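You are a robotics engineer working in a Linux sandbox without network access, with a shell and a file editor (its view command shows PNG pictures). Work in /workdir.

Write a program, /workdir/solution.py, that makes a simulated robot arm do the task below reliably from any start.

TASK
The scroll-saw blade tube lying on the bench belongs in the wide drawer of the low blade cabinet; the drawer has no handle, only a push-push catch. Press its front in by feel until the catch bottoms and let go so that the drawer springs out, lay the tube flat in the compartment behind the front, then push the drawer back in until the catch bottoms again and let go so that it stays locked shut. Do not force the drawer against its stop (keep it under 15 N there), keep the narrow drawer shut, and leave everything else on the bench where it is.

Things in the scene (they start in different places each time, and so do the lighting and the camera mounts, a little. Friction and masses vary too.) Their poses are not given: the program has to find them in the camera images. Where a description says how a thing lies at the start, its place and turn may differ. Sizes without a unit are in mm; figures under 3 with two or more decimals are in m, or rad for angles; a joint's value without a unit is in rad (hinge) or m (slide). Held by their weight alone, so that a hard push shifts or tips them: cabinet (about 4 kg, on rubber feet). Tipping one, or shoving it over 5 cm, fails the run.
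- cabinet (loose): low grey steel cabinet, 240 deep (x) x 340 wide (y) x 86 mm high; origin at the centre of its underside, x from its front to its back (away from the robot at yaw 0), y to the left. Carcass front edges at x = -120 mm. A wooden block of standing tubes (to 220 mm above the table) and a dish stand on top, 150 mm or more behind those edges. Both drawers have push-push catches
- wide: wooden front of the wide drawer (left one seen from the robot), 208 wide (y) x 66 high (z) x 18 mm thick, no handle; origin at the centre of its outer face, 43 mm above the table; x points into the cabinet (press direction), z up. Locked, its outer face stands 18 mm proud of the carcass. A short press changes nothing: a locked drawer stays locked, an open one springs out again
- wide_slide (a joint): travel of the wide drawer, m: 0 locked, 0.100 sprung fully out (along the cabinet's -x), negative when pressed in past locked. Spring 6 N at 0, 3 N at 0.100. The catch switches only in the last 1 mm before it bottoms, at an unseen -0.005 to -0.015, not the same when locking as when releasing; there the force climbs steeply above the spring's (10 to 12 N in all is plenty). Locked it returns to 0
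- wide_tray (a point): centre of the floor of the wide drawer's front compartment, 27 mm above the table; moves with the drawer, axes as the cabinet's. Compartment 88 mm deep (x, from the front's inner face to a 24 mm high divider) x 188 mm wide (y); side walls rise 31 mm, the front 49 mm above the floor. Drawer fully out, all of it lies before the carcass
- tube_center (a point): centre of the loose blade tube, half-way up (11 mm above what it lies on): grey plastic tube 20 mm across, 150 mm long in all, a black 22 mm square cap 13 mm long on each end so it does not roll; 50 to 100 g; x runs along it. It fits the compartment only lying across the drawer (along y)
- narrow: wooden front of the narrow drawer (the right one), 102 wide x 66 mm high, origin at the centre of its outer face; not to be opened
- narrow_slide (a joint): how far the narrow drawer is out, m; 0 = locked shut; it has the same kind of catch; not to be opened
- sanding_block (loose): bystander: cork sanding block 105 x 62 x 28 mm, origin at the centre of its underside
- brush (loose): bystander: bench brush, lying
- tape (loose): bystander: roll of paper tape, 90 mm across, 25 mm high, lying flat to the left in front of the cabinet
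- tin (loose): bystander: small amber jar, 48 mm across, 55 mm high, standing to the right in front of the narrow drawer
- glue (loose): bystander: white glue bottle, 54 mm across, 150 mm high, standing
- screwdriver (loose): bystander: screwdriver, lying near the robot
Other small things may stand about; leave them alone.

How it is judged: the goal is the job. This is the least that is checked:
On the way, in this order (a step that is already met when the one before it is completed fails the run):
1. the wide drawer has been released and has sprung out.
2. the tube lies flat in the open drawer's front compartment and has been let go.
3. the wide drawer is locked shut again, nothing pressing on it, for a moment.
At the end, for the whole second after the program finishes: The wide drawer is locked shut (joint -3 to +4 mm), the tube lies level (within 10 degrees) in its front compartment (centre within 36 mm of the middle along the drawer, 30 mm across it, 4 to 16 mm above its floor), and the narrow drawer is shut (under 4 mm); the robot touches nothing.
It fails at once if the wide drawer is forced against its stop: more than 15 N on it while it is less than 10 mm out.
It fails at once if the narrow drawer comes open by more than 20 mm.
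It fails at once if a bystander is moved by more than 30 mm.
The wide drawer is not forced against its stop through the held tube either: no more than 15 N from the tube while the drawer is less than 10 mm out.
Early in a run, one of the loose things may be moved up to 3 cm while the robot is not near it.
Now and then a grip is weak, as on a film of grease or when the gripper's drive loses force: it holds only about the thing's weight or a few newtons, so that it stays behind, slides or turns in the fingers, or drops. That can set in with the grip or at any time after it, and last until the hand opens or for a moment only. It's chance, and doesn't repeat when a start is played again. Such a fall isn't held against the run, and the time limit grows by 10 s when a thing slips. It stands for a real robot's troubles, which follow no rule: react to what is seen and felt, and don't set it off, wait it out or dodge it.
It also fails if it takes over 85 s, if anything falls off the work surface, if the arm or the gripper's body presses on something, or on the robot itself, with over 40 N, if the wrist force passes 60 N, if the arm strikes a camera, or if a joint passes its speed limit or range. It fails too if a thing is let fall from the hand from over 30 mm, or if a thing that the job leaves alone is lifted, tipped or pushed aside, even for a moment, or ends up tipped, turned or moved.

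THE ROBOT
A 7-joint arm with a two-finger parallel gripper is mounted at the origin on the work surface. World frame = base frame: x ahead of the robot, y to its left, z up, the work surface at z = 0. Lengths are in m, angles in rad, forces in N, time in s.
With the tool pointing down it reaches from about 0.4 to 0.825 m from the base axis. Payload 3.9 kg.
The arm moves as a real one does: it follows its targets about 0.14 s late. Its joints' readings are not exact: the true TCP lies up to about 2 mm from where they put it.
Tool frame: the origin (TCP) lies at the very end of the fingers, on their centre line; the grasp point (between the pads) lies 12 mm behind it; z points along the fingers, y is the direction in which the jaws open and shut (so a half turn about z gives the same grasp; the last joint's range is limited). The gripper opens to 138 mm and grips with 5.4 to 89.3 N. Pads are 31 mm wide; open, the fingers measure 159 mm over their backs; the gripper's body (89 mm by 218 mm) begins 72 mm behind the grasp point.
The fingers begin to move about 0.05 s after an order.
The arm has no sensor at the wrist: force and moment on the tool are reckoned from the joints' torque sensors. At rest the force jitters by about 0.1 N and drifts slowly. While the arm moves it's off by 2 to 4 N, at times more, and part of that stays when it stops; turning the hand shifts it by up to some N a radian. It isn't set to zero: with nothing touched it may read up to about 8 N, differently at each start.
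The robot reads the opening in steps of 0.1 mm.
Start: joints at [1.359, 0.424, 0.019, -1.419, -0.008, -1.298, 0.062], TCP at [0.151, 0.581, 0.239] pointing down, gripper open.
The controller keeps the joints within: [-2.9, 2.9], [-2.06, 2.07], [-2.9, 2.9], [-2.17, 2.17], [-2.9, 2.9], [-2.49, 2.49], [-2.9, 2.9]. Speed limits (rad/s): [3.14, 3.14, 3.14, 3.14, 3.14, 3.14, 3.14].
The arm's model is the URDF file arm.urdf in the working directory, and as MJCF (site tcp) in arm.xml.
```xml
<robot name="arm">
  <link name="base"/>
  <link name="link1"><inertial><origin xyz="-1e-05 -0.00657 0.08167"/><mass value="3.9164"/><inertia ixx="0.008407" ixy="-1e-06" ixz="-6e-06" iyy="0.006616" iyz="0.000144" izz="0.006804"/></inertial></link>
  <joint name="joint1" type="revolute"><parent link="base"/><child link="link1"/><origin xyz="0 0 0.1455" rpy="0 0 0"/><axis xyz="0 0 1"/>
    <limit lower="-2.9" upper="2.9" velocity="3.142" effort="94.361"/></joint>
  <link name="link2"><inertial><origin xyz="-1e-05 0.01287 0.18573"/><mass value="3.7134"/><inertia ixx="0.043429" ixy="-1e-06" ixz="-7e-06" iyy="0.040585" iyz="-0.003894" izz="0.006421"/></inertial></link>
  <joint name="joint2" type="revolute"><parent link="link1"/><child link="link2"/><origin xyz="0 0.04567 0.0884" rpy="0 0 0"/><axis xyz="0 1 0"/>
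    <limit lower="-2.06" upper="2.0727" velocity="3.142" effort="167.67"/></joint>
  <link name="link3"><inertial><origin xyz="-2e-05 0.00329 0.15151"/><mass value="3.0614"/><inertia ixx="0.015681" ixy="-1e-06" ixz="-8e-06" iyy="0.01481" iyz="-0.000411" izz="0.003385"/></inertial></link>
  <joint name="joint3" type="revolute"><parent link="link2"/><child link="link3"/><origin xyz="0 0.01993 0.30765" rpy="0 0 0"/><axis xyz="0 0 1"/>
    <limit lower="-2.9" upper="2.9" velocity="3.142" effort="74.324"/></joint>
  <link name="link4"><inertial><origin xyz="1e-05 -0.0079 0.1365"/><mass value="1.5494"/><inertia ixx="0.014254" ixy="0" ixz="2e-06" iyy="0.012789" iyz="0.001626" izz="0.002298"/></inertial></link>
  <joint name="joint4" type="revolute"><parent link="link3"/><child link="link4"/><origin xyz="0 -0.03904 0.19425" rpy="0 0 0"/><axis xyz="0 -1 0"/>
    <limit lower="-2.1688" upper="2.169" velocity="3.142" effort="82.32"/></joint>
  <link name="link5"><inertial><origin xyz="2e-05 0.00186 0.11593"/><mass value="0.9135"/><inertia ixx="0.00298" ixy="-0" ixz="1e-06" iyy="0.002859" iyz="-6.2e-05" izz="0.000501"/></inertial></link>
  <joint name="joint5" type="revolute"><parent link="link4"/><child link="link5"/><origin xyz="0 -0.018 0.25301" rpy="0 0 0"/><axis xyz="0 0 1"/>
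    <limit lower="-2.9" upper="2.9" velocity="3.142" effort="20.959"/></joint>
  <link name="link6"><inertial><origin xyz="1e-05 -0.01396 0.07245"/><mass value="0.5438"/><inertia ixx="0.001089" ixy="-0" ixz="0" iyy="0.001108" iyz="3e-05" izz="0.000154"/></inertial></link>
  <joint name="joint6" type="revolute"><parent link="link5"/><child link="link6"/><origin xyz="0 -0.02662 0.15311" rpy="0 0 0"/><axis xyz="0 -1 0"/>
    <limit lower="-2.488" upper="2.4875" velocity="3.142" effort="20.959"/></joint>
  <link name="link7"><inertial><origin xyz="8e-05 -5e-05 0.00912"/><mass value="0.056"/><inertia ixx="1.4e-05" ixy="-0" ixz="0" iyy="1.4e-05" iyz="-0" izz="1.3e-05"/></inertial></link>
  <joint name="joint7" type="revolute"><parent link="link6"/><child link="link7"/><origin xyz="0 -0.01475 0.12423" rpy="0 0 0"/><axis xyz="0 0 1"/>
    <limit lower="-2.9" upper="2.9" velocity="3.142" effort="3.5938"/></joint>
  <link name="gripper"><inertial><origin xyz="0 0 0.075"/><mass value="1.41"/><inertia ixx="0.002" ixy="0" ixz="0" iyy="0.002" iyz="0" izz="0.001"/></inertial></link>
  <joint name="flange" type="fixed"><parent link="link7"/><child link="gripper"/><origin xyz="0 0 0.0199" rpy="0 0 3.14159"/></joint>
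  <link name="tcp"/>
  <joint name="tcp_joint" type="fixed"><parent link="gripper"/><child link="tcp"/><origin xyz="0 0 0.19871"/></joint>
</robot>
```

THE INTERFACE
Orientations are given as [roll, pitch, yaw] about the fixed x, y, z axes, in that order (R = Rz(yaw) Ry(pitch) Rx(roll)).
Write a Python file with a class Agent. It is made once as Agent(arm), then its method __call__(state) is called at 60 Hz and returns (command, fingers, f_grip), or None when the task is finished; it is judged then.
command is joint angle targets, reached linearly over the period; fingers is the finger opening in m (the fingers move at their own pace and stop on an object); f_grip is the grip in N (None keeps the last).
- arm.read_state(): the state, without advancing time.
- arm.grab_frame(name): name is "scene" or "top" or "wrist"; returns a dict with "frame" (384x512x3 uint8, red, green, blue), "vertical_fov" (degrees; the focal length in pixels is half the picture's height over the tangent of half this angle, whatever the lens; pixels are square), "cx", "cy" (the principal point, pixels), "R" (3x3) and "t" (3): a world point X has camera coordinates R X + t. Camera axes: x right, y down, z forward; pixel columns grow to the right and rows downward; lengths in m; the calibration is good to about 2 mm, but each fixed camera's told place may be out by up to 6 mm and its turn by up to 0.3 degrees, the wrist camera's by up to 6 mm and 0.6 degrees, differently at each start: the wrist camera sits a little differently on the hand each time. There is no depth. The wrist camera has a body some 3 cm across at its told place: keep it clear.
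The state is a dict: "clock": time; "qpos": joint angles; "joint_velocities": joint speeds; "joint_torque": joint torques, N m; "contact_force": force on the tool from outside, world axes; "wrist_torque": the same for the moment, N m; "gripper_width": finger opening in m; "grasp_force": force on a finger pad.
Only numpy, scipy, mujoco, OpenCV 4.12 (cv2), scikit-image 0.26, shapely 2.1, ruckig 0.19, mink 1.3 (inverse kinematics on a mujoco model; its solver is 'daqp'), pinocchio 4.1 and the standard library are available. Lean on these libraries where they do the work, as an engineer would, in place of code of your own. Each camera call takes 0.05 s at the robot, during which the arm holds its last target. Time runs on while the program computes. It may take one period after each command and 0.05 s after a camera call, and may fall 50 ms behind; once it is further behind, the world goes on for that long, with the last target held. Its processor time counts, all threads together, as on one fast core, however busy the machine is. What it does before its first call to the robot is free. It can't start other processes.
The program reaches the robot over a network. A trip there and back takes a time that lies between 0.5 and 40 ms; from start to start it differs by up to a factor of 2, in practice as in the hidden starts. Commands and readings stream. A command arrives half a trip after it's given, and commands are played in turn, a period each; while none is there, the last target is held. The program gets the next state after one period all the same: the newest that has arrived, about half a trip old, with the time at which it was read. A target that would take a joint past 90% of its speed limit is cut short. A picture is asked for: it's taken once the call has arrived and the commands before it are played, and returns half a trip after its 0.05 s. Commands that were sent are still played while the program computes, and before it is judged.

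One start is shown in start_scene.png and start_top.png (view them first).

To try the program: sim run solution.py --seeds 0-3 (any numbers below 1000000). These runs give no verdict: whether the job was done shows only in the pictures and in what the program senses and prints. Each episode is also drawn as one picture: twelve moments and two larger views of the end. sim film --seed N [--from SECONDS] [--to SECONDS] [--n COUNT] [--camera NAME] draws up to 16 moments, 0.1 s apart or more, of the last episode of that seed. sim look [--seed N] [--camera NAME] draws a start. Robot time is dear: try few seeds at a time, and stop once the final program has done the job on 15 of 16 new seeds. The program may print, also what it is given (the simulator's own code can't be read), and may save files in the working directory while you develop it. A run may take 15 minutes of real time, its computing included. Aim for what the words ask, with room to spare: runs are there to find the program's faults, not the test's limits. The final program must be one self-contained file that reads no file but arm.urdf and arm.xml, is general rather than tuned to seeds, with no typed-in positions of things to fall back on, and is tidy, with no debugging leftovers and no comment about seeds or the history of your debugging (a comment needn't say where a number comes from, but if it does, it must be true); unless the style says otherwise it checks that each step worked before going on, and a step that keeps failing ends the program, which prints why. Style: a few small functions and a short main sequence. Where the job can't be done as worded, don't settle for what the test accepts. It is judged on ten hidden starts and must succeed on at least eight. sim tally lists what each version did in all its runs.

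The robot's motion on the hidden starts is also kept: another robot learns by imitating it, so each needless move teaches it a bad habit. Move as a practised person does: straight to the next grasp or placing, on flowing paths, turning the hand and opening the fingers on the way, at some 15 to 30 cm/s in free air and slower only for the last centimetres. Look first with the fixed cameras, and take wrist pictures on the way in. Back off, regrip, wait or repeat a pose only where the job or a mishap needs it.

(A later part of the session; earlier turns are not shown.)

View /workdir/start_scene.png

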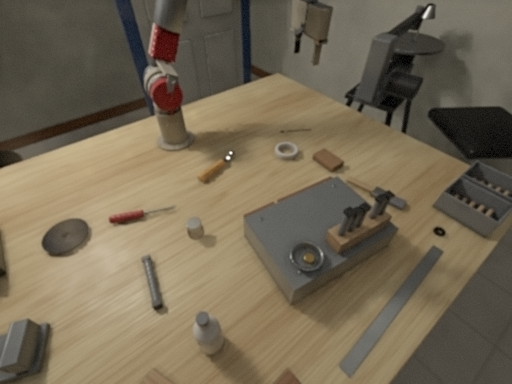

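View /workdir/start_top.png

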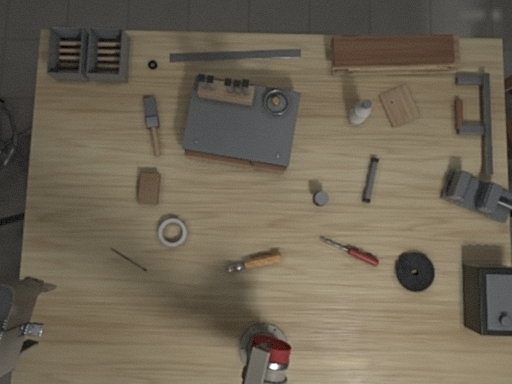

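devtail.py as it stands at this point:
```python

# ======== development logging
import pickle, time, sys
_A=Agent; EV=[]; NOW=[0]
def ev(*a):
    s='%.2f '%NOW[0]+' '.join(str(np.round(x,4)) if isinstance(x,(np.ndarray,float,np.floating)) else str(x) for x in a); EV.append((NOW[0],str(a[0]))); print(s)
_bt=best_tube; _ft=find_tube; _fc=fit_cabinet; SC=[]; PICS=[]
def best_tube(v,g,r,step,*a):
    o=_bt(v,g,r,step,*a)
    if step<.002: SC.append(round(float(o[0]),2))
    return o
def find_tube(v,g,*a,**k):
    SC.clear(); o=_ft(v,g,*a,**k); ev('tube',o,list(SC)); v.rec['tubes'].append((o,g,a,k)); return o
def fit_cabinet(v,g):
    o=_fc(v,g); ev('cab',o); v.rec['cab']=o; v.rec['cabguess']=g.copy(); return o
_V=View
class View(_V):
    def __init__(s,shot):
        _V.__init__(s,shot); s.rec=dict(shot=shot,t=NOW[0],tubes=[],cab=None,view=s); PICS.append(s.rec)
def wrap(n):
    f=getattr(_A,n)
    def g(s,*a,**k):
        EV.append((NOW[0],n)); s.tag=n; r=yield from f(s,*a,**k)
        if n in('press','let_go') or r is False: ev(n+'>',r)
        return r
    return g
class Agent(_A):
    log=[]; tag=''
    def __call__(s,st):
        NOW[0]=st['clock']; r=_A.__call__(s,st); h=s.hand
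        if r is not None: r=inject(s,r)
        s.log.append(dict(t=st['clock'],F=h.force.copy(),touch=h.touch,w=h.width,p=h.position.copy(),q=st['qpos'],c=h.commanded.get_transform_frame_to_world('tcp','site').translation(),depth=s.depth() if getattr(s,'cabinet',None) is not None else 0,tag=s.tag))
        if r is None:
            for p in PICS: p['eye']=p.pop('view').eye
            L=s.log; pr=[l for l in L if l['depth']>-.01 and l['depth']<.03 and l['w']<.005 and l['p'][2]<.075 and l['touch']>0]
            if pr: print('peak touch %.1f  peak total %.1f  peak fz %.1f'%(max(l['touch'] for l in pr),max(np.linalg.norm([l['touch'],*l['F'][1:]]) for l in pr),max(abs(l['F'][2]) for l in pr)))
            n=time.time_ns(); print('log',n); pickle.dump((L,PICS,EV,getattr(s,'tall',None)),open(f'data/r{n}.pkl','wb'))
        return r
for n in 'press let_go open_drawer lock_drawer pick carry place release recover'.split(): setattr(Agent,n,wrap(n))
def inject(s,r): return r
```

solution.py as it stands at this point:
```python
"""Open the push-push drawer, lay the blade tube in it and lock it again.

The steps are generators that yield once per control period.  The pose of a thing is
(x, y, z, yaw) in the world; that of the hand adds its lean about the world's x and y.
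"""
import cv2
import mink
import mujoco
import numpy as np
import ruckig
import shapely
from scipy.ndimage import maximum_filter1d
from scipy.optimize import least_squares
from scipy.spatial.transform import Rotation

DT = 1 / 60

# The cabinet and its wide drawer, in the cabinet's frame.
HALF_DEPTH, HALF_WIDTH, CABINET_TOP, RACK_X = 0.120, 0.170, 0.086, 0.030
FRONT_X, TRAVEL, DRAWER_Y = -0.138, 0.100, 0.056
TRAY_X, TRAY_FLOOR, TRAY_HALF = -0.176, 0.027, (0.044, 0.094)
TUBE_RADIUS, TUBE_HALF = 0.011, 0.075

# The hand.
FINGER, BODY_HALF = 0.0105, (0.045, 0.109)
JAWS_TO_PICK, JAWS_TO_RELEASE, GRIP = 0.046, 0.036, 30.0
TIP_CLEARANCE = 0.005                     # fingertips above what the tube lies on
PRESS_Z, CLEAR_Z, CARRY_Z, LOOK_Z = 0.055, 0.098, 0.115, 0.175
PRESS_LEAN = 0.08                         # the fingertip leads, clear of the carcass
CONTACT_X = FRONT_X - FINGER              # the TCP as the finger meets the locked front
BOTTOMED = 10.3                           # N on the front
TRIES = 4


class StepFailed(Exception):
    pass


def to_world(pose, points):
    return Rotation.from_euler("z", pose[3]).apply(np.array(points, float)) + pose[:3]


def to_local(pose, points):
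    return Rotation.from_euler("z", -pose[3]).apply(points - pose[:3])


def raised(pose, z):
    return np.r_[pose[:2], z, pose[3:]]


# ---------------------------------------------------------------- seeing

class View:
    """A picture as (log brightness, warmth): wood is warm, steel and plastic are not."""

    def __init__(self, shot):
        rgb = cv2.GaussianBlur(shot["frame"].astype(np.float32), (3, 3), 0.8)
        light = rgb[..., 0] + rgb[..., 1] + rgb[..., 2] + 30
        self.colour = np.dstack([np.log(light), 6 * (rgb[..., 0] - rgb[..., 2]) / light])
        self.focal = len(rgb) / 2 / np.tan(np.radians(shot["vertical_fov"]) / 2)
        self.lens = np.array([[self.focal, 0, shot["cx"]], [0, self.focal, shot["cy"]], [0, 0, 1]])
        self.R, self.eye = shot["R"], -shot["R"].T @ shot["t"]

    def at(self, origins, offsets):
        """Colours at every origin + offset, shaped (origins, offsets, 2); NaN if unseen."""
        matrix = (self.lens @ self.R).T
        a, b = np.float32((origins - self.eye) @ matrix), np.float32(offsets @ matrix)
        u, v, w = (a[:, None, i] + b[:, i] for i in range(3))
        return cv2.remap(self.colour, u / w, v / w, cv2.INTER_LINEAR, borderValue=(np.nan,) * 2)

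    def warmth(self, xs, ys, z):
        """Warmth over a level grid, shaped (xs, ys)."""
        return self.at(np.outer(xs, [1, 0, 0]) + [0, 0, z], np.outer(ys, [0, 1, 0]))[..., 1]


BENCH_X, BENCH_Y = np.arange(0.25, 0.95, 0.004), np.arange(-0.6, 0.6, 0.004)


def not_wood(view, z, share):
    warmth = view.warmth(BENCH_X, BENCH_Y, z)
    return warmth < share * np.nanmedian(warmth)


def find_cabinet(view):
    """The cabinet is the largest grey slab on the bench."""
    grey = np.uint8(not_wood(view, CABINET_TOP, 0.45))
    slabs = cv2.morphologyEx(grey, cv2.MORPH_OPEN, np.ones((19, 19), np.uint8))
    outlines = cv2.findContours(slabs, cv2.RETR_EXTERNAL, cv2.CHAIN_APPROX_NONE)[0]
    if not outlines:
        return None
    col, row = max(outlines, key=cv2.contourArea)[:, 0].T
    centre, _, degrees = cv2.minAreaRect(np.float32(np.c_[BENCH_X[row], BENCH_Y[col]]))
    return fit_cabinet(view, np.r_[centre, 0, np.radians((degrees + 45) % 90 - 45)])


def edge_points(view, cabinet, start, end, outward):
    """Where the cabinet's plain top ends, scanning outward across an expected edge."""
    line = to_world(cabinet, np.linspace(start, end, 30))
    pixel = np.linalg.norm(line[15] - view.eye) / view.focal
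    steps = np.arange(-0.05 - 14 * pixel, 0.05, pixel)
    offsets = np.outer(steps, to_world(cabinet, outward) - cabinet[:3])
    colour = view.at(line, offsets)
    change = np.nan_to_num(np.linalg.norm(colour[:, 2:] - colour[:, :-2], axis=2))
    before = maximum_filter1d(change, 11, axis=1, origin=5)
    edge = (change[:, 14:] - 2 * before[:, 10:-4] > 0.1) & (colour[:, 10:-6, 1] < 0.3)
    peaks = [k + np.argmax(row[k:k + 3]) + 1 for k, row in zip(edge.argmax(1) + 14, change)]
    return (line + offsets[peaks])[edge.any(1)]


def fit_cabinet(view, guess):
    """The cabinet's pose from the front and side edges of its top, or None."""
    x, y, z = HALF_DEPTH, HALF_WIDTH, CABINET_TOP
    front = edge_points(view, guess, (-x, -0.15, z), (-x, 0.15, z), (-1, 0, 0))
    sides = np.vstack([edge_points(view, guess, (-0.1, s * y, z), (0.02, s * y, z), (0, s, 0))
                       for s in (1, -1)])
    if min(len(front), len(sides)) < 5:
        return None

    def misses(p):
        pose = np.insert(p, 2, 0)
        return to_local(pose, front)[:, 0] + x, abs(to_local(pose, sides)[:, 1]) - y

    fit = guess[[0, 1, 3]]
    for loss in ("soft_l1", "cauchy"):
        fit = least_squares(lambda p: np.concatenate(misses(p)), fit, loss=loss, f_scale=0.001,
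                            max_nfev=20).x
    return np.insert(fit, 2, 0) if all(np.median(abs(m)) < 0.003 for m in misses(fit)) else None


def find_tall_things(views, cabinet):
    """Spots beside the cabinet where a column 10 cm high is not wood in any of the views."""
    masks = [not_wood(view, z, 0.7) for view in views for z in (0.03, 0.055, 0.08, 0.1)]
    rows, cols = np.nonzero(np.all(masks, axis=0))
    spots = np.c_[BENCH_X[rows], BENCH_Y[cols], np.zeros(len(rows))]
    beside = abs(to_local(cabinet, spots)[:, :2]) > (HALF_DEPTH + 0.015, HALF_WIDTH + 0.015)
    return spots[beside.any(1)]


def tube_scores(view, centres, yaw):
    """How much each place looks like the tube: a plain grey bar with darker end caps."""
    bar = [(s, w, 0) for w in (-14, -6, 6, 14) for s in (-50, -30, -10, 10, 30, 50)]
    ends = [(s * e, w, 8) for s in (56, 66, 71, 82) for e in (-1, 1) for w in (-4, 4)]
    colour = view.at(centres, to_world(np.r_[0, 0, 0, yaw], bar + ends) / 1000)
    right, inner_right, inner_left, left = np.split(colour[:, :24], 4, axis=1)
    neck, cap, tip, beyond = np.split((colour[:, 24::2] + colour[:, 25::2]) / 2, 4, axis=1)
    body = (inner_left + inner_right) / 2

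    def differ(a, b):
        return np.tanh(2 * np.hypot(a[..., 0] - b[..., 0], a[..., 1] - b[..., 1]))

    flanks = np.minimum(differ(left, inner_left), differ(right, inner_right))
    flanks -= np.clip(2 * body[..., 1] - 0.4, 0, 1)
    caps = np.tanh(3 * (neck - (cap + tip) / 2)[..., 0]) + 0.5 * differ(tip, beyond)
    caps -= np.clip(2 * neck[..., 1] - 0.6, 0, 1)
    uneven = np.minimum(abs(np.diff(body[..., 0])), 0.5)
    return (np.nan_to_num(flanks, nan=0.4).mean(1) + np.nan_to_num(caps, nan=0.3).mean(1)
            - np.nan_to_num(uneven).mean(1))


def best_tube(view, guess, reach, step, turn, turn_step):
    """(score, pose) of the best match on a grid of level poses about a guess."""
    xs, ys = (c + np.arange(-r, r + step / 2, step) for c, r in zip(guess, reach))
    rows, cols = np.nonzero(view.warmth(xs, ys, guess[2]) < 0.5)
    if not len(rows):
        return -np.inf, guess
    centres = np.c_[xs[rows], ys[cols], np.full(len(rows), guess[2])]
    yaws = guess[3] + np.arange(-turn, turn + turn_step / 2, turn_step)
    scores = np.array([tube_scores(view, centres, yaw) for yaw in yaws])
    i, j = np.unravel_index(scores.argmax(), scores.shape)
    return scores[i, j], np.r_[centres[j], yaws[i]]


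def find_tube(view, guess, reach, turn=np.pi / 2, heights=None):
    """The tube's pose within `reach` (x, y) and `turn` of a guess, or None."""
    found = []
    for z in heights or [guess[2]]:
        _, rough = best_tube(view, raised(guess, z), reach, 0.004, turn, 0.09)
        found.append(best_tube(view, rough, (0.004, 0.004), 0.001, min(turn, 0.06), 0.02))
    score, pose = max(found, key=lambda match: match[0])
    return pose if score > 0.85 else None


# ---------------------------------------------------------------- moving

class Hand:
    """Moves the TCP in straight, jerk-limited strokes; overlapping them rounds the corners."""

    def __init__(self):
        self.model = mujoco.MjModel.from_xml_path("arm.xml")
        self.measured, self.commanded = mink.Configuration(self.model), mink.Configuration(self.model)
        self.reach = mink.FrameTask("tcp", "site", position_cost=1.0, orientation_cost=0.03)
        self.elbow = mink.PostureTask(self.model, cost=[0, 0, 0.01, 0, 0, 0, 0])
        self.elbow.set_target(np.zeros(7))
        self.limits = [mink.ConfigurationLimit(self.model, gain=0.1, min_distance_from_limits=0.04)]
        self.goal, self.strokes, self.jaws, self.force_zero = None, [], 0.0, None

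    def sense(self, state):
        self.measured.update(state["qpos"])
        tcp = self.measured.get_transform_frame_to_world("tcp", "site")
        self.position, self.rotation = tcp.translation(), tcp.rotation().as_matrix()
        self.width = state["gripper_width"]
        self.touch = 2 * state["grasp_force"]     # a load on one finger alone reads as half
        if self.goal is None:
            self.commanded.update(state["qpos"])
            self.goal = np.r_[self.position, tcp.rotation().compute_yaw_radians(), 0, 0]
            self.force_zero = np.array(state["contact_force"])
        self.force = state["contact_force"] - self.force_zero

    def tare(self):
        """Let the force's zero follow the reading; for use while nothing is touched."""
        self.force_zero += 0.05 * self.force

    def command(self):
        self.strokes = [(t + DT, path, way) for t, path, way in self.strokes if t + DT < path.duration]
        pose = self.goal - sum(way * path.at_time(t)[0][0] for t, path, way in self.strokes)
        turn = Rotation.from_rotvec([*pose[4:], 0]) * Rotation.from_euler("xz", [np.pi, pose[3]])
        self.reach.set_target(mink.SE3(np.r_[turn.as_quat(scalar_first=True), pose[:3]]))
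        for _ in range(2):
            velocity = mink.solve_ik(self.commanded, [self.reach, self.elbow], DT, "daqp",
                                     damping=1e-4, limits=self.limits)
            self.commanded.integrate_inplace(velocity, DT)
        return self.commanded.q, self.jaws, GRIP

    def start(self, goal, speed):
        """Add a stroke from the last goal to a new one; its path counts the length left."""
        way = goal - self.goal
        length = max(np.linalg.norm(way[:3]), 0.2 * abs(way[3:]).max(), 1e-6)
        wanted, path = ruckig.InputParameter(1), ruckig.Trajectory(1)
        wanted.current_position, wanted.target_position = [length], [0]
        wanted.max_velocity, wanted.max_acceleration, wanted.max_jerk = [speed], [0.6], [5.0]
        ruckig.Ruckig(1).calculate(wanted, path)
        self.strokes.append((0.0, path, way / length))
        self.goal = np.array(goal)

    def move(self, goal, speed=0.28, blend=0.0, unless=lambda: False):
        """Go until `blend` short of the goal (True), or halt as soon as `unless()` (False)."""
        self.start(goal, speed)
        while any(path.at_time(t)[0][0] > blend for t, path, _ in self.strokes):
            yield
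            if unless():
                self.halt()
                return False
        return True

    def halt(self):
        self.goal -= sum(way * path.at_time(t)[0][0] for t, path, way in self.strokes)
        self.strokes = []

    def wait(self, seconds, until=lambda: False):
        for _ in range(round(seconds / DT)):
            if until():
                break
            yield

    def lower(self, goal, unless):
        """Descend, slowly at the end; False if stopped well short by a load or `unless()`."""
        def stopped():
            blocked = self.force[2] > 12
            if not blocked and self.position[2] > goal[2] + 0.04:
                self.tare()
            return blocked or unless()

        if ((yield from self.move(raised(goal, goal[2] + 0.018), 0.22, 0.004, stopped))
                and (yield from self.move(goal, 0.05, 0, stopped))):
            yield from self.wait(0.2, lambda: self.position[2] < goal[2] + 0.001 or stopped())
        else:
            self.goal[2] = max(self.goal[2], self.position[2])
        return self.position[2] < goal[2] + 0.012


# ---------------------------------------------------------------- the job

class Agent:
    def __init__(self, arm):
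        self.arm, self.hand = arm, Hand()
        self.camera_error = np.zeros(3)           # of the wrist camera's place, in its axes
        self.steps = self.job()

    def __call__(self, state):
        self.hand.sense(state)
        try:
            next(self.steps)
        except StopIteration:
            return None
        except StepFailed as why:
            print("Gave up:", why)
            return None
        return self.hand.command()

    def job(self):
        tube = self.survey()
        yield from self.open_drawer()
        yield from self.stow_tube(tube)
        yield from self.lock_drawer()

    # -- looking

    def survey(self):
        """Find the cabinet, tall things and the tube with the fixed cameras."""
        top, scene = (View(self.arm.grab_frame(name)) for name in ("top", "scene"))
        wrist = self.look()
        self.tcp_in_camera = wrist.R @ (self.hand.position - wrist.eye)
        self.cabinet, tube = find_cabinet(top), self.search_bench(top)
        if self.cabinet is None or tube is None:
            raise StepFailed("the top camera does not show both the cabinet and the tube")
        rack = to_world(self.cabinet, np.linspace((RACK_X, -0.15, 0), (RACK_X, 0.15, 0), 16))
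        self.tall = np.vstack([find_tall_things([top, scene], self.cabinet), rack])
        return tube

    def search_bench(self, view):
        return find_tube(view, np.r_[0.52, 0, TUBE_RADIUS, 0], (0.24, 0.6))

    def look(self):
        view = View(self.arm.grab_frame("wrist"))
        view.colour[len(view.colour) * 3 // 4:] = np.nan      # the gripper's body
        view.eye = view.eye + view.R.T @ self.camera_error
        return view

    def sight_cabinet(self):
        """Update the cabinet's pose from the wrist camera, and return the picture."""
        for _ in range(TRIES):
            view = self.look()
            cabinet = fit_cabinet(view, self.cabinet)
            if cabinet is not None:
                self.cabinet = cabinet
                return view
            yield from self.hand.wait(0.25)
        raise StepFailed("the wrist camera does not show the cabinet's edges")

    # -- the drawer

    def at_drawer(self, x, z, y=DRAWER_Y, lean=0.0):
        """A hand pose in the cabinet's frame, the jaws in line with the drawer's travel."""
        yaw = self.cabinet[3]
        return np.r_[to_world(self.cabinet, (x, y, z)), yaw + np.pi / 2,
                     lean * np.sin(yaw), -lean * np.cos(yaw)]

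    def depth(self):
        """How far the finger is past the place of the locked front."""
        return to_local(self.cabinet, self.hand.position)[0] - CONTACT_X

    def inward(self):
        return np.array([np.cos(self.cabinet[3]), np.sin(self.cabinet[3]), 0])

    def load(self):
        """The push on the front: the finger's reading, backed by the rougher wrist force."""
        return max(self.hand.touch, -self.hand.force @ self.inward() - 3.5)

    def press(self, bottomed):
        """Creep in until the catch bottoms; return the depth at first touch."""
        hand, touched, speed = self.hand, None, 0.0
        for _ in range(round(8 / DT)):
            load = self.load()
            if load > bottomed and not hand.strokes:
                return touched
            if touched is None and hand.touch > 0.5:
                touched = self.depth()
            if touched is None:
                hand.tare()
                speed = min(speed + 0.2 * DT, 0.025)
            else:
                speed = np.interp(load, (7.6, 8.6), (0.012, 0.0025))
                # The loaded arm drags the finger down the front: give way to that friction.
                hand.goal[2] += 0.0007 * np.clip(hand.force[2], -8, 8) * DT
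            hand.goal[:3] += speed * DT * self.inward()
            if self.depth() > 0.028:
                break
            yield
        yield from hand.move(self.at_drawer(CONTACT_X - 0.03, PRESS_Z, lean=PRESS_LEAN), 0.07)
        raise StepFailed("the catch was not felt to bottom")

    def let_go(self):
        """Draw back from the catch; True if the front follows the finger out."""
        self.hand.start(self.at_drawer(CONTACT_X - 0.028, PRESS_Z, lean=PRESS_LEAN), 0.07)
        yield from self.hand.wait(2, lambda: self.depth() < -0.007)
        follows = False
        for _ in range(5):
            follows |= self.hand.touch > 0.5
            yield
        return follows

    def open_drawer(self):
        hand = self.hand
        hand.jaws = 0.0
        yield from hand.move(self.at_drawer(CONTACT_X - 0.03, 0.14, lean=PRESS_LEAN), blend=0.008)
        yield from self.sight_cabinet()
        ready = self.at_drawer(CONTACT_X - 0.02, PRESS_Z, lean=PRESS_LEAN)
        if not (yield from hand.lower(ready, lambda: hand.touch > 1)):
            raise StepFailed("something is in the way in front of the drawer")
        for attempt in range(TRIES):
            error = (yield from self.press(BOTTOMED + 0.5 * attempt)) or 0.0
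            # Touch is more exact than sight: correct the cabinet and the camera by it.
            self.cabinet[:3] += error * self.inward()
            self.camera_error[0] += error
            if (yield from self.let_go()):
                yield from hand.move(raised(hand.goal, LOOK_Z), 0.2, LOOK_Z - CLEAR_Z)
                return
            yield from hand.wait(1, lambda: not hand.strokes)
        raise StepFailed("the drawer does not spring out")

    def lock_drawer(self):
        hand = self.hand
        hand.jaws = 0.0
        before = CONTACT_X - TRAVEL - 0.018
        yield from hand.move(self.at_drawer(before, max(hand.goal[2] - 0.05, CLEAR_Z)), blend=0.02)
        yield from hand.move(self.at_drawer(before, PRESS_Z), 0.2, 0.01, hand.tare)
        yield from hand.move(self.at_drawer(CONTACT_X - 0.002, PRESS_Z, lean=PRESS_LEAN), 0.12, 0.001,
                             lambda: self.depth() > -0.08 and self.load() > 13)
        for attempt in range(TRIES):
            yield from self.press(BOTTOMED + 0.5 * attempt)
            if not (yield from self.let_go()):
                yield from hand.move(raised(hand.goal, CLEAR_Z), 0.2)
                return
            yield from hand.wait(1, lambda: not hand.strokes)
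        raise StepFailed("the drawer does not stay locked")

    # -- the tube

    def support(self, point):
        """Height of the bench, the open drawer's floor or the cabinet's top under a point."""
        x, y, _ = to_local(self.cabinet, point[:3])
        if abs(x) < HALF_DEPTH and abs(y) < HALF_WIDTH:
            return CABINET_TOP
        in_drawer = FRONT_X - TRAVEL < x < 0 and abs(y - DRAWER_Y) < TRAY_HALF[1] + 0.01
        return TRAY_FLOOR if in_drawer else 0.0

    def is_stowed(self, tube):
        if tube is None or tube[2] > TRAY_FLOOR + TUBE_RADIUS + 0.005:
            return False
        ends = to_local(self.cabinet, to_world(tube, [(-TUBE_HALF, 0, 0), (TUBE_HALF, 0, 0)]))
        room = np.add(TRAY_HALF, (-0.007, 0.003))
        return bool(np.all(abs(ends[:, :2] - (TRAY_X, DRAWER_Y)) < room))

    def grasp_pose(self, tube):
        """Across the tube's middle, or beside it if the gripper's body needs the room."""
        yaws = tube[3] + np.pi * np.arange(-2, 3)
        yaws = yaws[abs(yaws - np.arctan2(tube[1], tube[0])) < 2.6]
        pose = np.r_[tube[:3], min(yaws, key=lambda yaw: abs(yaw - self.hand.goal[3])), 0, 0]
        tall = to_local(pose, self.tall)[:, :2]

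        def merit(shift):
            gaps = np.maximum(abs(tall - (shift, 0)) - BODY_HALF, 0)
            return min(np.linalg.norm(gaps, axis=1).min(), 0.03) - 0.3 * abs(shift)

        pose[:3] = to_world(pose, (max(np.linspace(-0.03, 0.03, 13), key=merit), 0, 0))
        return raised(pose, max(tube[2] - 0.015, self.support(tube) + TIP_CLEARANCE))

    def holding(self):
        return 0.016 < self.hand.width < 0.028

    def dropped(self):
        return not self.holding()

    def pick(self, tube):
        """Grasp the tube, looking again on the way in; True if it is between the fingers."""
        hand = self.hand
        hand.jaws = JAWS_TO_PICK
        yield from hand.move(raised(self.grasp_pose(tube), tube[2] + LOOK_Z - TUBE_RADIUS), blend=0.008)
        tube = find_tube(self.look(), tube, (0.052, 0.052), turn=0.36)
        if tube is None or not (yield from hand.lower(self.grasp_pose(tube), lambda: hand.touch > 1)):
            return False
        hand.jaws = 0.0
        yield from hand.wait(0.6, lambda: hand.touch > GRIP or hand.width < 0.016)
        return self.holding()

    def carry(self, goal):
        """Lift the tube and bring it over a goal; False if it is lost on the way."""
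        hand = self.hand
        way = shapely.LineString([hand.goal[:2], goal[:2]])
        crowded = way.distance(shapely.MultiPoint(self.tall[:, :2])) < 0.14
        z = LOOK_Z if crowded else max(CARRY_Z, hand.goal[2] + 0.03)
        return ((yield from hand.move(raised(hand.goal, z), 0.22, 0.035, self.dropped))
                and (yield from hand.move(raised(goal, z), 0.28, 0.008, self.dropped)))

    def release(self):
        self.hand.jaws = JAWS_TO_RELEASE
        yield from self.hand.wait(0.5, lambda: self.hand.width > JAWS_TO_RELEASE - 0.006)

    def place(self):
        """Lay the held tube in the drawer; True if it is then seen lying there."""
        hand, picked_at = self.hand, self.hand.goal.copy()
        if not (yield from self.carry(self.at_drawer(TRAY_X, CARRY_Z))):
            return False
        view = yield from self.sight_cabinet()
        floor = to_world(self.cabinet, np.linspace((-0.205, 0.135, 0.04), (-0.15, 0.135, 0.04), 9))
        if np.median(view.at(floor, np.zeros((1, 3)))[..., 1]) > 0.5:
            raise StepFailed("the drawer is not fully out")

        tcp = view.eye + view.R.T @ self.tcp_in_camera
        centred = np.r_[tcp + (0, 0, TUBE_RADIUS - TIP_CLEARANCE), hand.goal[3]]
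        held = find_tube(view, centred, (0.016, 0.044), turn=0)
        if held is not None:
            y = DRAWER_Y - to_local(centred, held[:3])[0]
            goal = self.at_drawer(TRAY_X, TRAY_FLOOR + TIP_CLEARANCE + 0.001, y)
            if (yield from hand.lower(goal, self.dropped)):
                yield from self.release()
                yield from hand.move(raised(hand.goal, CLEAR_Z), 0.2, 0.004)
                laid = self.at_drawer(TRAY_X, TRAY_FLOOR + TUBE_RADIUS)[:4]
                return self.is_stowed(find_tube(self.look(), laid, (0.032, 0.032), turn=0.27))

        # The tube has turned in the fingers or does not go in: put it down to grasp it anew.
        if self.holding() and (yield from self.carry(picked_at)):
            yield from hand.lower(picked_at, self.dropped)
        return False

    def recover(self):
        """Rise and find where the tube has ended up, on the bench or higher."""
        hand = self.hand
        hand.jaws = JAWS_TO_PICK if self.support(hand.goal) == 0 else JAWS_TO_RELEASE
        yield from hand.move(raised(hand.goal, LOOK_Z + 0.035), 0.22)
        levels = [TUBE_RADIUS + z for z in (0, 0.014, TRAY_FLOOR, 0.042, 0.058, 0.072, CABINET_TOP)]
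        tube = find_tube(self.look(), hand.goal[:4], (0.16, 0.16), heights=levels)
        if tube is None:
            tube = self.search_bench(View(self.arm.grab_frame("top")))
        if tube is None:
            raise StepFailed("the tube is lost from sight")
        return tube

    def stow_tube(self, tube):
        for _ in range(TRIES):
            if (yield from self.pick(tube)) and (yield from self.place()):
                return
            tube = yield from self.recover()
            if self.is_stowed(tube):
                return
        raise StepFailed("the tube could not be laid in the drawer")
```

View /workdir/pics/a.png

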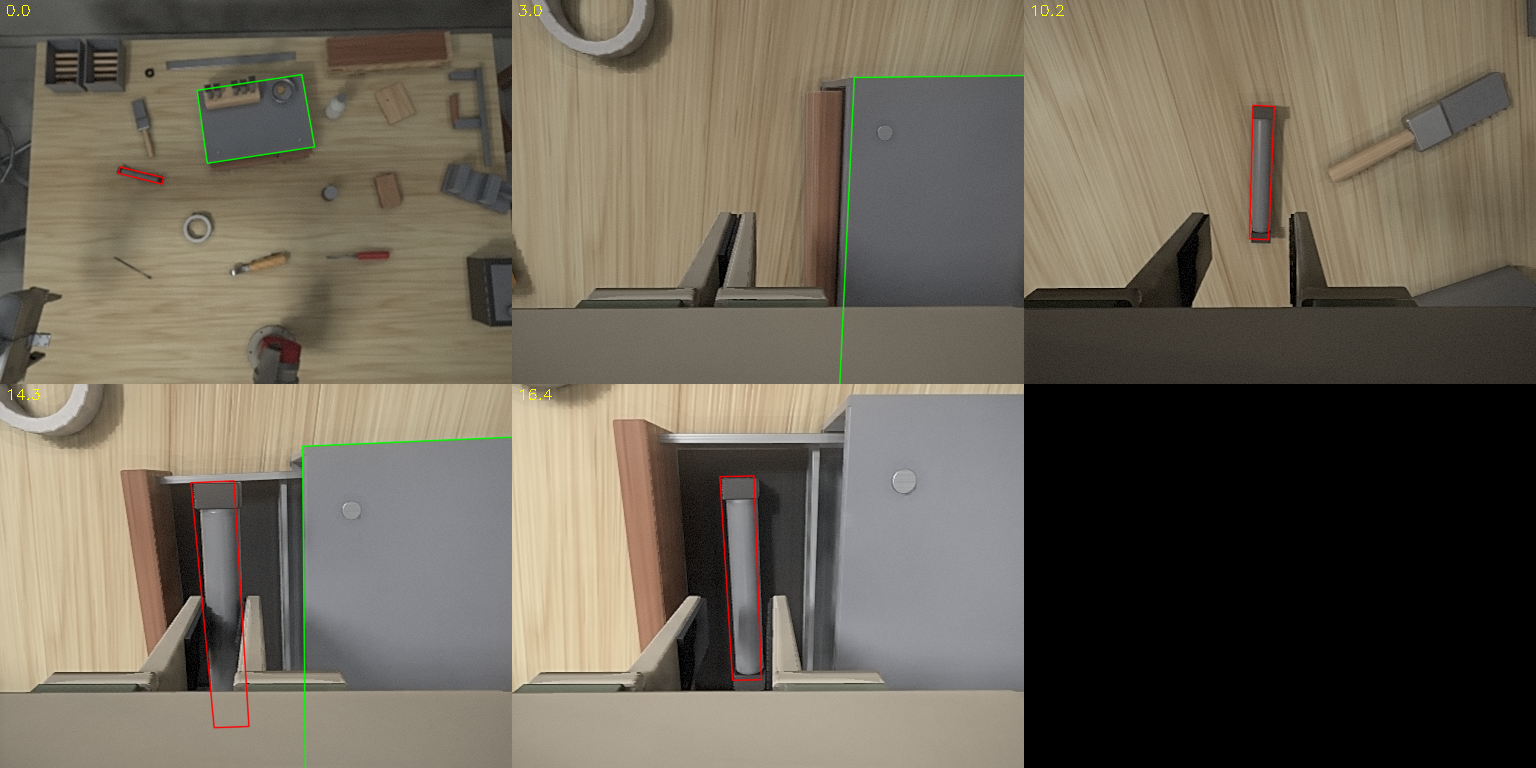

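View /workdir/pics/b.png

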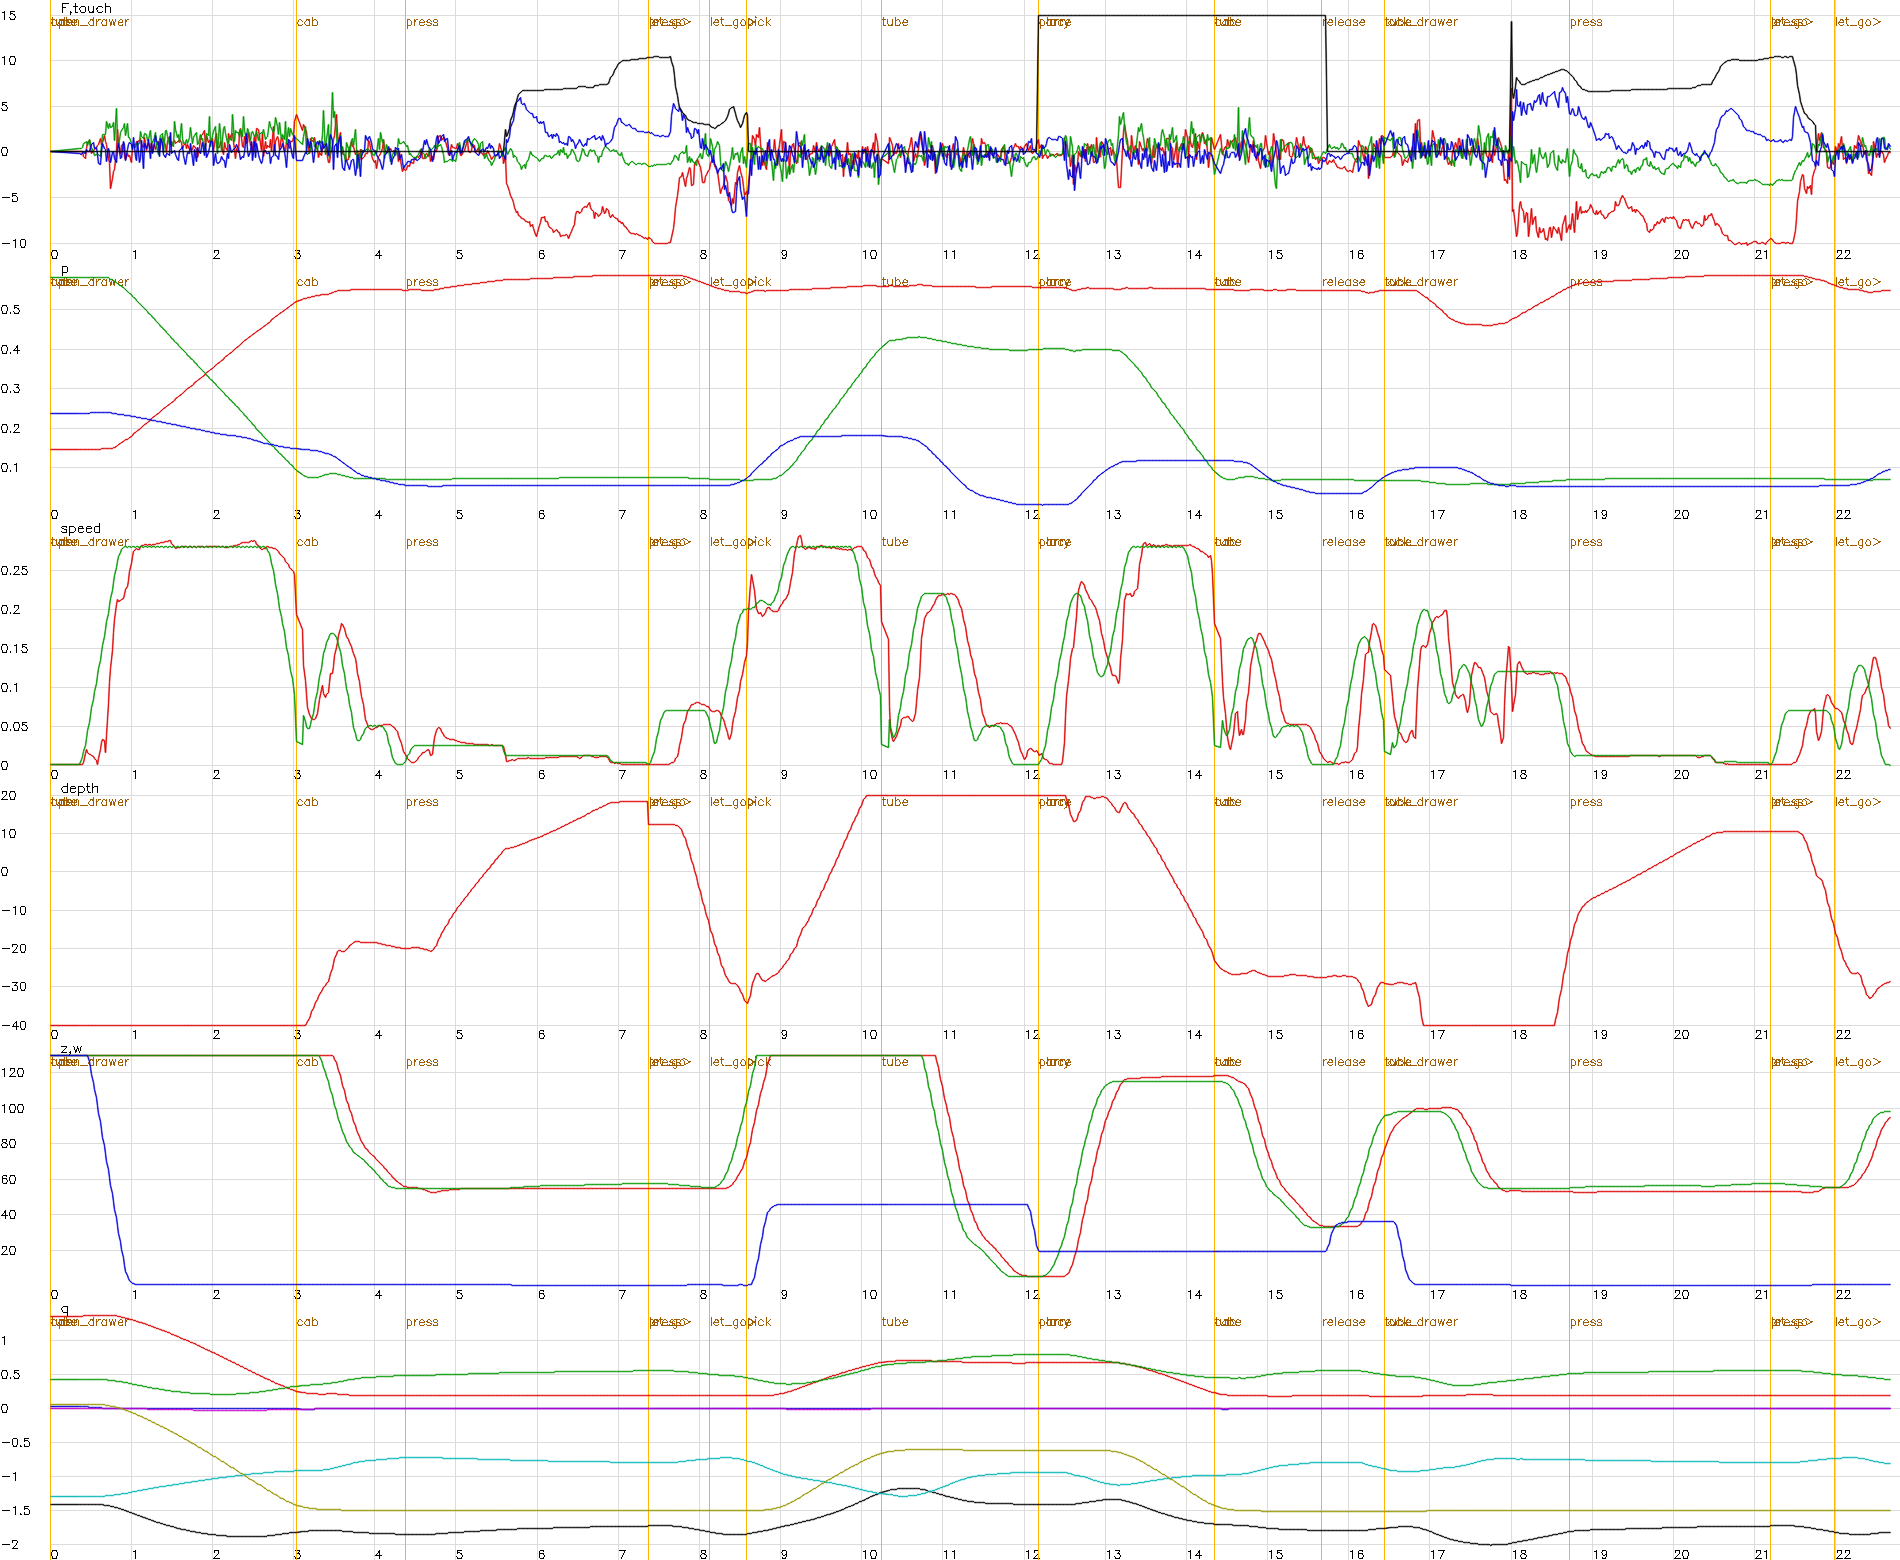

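```bash
cd /workdir; python - <<'E'
s=open('solution.py').read()
def rep(a,b):
    global s
    assert s.count(a)==1,(a,s.count(a)); s=s.replace(a,b)
rep('''        pose = self.goal - sum(way * path.at_time(t)[0][0] for t, path, way in self.strokes)
''','''        pose = self.goal - self.way_left()
''')
rep('''    def command(self):
''','''    def way_left(self):
        return sum((way * path.at_time(t)[0][0] for t, path, way in self.strokes), np.zeros(6))

    def command(self):
''')
rep('''        self.start(goal, speed)
        while any(path.at_time(t)[0][0] > blend for t, path, _ in self.strokes):
            yield
            if unless():
                self.halt()
                return False
        return True

    def halt(self):
        self.goal -= sum(way * path.at_time(t)[0][0] for t, path, way in self.strokes)
        self.strokes = []
''','''        self.start(goal, speed)
        return (yield from self.follow(self.way_left, blend, unless))

    def follow(self, way, blend, unless):
        while length(way()) > blend:
            yield
            if unless():
                self.goal, self.strokes = self.goal - self.way_left(), []
                return False
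        return True

    def swoop(self, goal, dip, unless=lambda: False):
        """Travel to a goal and curve into a descent; return just as the hand comes over it."""
        if not (yield from self.move(goal, 0.28, 0.06, unless)):
            return False
        self.start(raised(goal, goal[2] - dip), 0.2)
        return (yield from self.follow(lambda: raised(self.way_left(), 0), 0.008, unless))
''')
rep('''        length = max(np.linalg.norm(way[:3]), 0.2 * abs(way[3:]).max(), 1e-6)
''','''        size = max(length(way), 1e-6)
''')
rep('[length], [0]','[size], [0]'); rep('way / length))','way / size))')
rep('''class Hand:''','''def length(way):
    """The size of a change of the hand's pose, a radian counting as 0.2 m."""
    return max(np.linalg.norm(way[:3]), 0.2 * abs(way[3:]).max())


class Hand:''')
rep('0.22, 0.004, stopped','0.22, 0.007, stopped')
rep('goal[2] + 0.001 or stopped','goal[2] + 0.002 or stopped')
rep('(0.012, 0.0025)','(0.012, 0.004)'); rep('0.2 * DT, 0.025','0.2 * DT, 0.03')
rep('''        yield from hand.move(self.at_drawer(CONTACT_X - 0.03, 0.14, lean=PRESS_LEAN), blend=0.008)
''','''        yield from hand.swoop(self.at_drawer(CONTACT_X - 0.035, 0.16, lean=PRESS_LEAN), 0.045)
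''')
rep("hand.lower(ready, lambda: hand.touch > 1)","hand.move(ready, 0.15, 0.006, self.bumped)")
rep('''yield from hand.move(raised(self.grasp_pose(tube), tube[2] + LOOK_Z - TUBE_RADIUS), blend=0.008)''','''yield from hand.swoop(raised(self.grasp_pose(tube), tube[2] + LOOK_Z - TUBE_RADIUS), 0.06)''')
rep("self.grasp_pose(tube), lambda: hand.touch > 1)","self.grasp_pose(tube), self.bumped)")
rep('''    def press(self''','''    def bumped(self):
        """Whether the empty fingers touch something; if not, the force is zeroed."""
        if self.hand.touch < 1:
            self.hand.tare()
        return self.hand.touch >= 1

    def press(self''')
rep("0.2, 0.01, hand.tare)","0.2, 0.014, self.bumped)")
rep("CLEAR_Z)), blend=0.02)","CLEAR_Z)), blend=0.025)")
rep("hand.move(raised(goal, z), 0.28, 0.008, self.dropped)","hand.swoop(raised(goal, z), z - 0.092, self.dropped)")
rep('''    def release(self):
        self.hand.jaws = JAWS_TO_RELEASE
        yield from self.hand.wait(0.5, lambda: self.hand.width > JAWS_TO_RELEASE - 0.006)

''','')
rep('''                yield from self.release()
''','''                hand.jaws = JAWS_TO_RELEASE
                yield from hand.wait(0.5, lambda: hand.touch < 1)
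''')
open('solution.py','w').write(s)
E
sed -i 's/ release recover/ recover/' devtail.py; cat solution.py devtail.py > dev.py; sim run dev.py --seeds 2-7
```

```text
seed 2: ran (20.76 s, 0.2 s of it while the program computed)
  peaks (forces smoothed over 0.04 s; joint_speed as a share of its limit): {'wrist_N': 11.39, 'joint_speed': 0.22}
  printed:
    0.00 cab [ 0.6213  0.0771  0.     -0.1231]
    0.00 tube [0.476  0.47   0.011  1.2392] [1.39]
    2.62 cab [ 0.6233  0.0958  0.     -0.1387]
    5.60 press> -0.0007
    6.35 let_go> True
    8.23 tube [0.469  0.466  0.011  1.2192] [2.22]
    11.83 cab [ 0.6224  0.0962  0.     -0.1387]
    11.83 tube [0.4636 0.1935 0.1201 1.4321] [1.55]
    13.64 tube [0.4558 0.176  0.038  1.4321] [1.77]
    17.97 press> -0.0206
    18.77 let_go> False
    peak touch 10.7  peak total 11.7  peak fz 5.6
    log 1799221768859903582
seed 3: ran (21.53 s, 0.31 s of it while the program computed)
  peaks (forces smoothed over 0.04 s; joint_speed as a share of its limit): {'wrist_N': 13.93, 'joint_speed': 0.37}
  printed:
    0.00 cab [0.6942 0.0134 0.     0.0217]
    0.00 tube [0.566  0.382  0.011  0.8092] [1.54]
    3.12 cab [0.6909 0.0159 0.     0.0098]
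    6.23 press> 0.0006
    7.00 let_go> True
    8.95 tube [0.543  0.385  0.011  0.7892] [2.19]
    12.63 cab [0.6925 0.0162 0.     0.0109]
    12.63 tube [0.5063 0.0929 0.1201 1.5806] [1.36]
    14.47 tube [0.4879 0.0903 0.038  1.5817] [1.84]
    18.76 press> -0.0197
    19.54 let_go> False
    peak touch 10.8  peak total 12.0  peak fz 7.3
    log 1799221770712292617
seed 4: ran (26.32 s, 0.89 s of it while the program computed)
  peaks (forces smoothed over 0.04 s; joint_speed as a share of its limit): {'wrist_N': 11.2, 'joint_speed': 0.56}
  printed:
    0.00 cab [ 0.6876  0.1648  0.     -0.1271]
    0.00 tube [0.484  0.391  0.011  0.3192] [1.81]
    2.52 cab [ 0.6859  0.1602  0.     -0.1331]
    5.56 press> 0.0033
    6.29 let_go> True
    7.91 tube [0.477  0.402  0.011  0.2792] [1.89]
    11.28 cab [ 0.6913  0.1595  0.     -0.1288]
    11.28 tube [0.5153 0.2407 0.118  1.4377] [1.15]
    13.12 tube [0.527  0.2616 0.038  1.422 ] [1.82]
    13.12 place> False
    14.19 tube [0.5261 0.2614 0.038  1.4712] [2.23, 2.25, 2.33, 2.19, 2.27, 2.13, 2.01]
    14.19 tube [0.5261 0.2614 0.038  1.4512] [2.31]
    17.36 cab [ 0.691   0.1603  0.     -0.1288]
    17.36 tube [0.5241 0.2611 0.1047 1.442 ] [1.29]
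    19.18 tube [0.5257 0.2274 0.038  1.422 ] [1.72]
    23.53 press> -0.0199
    24.33 let_go> False
    peak touch 10.7  peak total 11.0  peak fz 5.5
    log 1799221777180847593
seed 5: ran (22.34 s, 0.26 s of it while the program computed)
  peaks (forces smoothed over 0.04 s; joint_speed as a share of its limit): {'wrist_N': 11.74, 'joint_speed': 0.22}
  printed:
    0.00 cab [ 0.6861  0.0363  0.     -0.0641]
    0.00 tube [ 0.5    -0.387   0.011   0.9692] [1.84]
    2.97 cab [ 0.685   0.0374  0.     -0.0832]
    5.67 press> 0.0007
    6.37 let_go> True
    8.97 tube [ 0.525  -0.399   0.011   0.9292] [1.9]
    13.60 cab [ 0.6873  0.0376  0.     -0.0833]
    13.60 tube [0.5188 0.1123 0.1817 1.4876] [1.64]
    15.55 tube [0.5206 0.109  0.038  1.4875] [1.91]
    19.60 press> -0.0195
    20.35 let_go> False
    peak touch 11.0  peak total 12.2  peak fz 6.3
    log 1799221770829795541
seed 6: ran (21.74 s, 0.16 s of it while the program computed)
  peaks (forces smoothed over 0.04 s; joint_speed as a share of its limit): {'wrist_N': 11.97, 'joint_speed': 0.29}
  printed:
    0.00 cab [ 0.6314 -0.0292  0.     -0.0391]
    0.00 tube [ 0.513  -0.251   0.011   0.0892] [1.51]
    2.97 cab [ 0.6324 -0.0311  0.     -0.0477]
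    6.01 press> -0.0006
    6.78 let_go> True
    8.64 tube [ 0.494  -0.259   0.011   0.0892] [2.06]
    12.25 cab None
    12.56 cab [ 0.6325 -0.0309  0.     -0.0533]
    12.56 tube [0.461  0.0509 0.1024 1.5231] [1.4]
    14.38 tube [0.4607 0.0144 0.038  1.5375] [1.77]
    18.97 press> -0.028
    19.75 let_go> False
    peak touch 10.8  peak total 12.4  peak fz 6.3
    log 1799221799729813442
seed 7: ran (7.88 s, 0.14 s of it while the program computed)
  peaks (forces smoothed over 0.04 s; joint_speed as a share of its limit): {'wrist_N': 8.11, 'joint_speed': 0.21}
  printed:
    0.00 cab [ 0.646   0.0975  0.     -0.082 ]
    0.00 tube [0.436  0.506  0.011  0.7492] [1.9]
    2.58 cab [ 0.6419  0.0954  0.     -0.0917]
    Gave up: the catch was not felt to bottom
    peak touch 7.1  peak total 9.4  peak fz 6.4
    log 1799221782912401103
seed 2 drawn, picture: /workdir/pics/film_24_2.png
seed 3 drawn, picture: /workdir/pics/film_24_3.png
seed 4 drawn, picture: /workdir/pics/film_24_4.png
seed 5 drawn, picture: /workdir/pics/film_24_5.png
seed 6 drawn, picture: /workdir/pics/film_24_6.png
seed 7 drawn, picture: /workdir/pics/film_24_7.png
6 run
```

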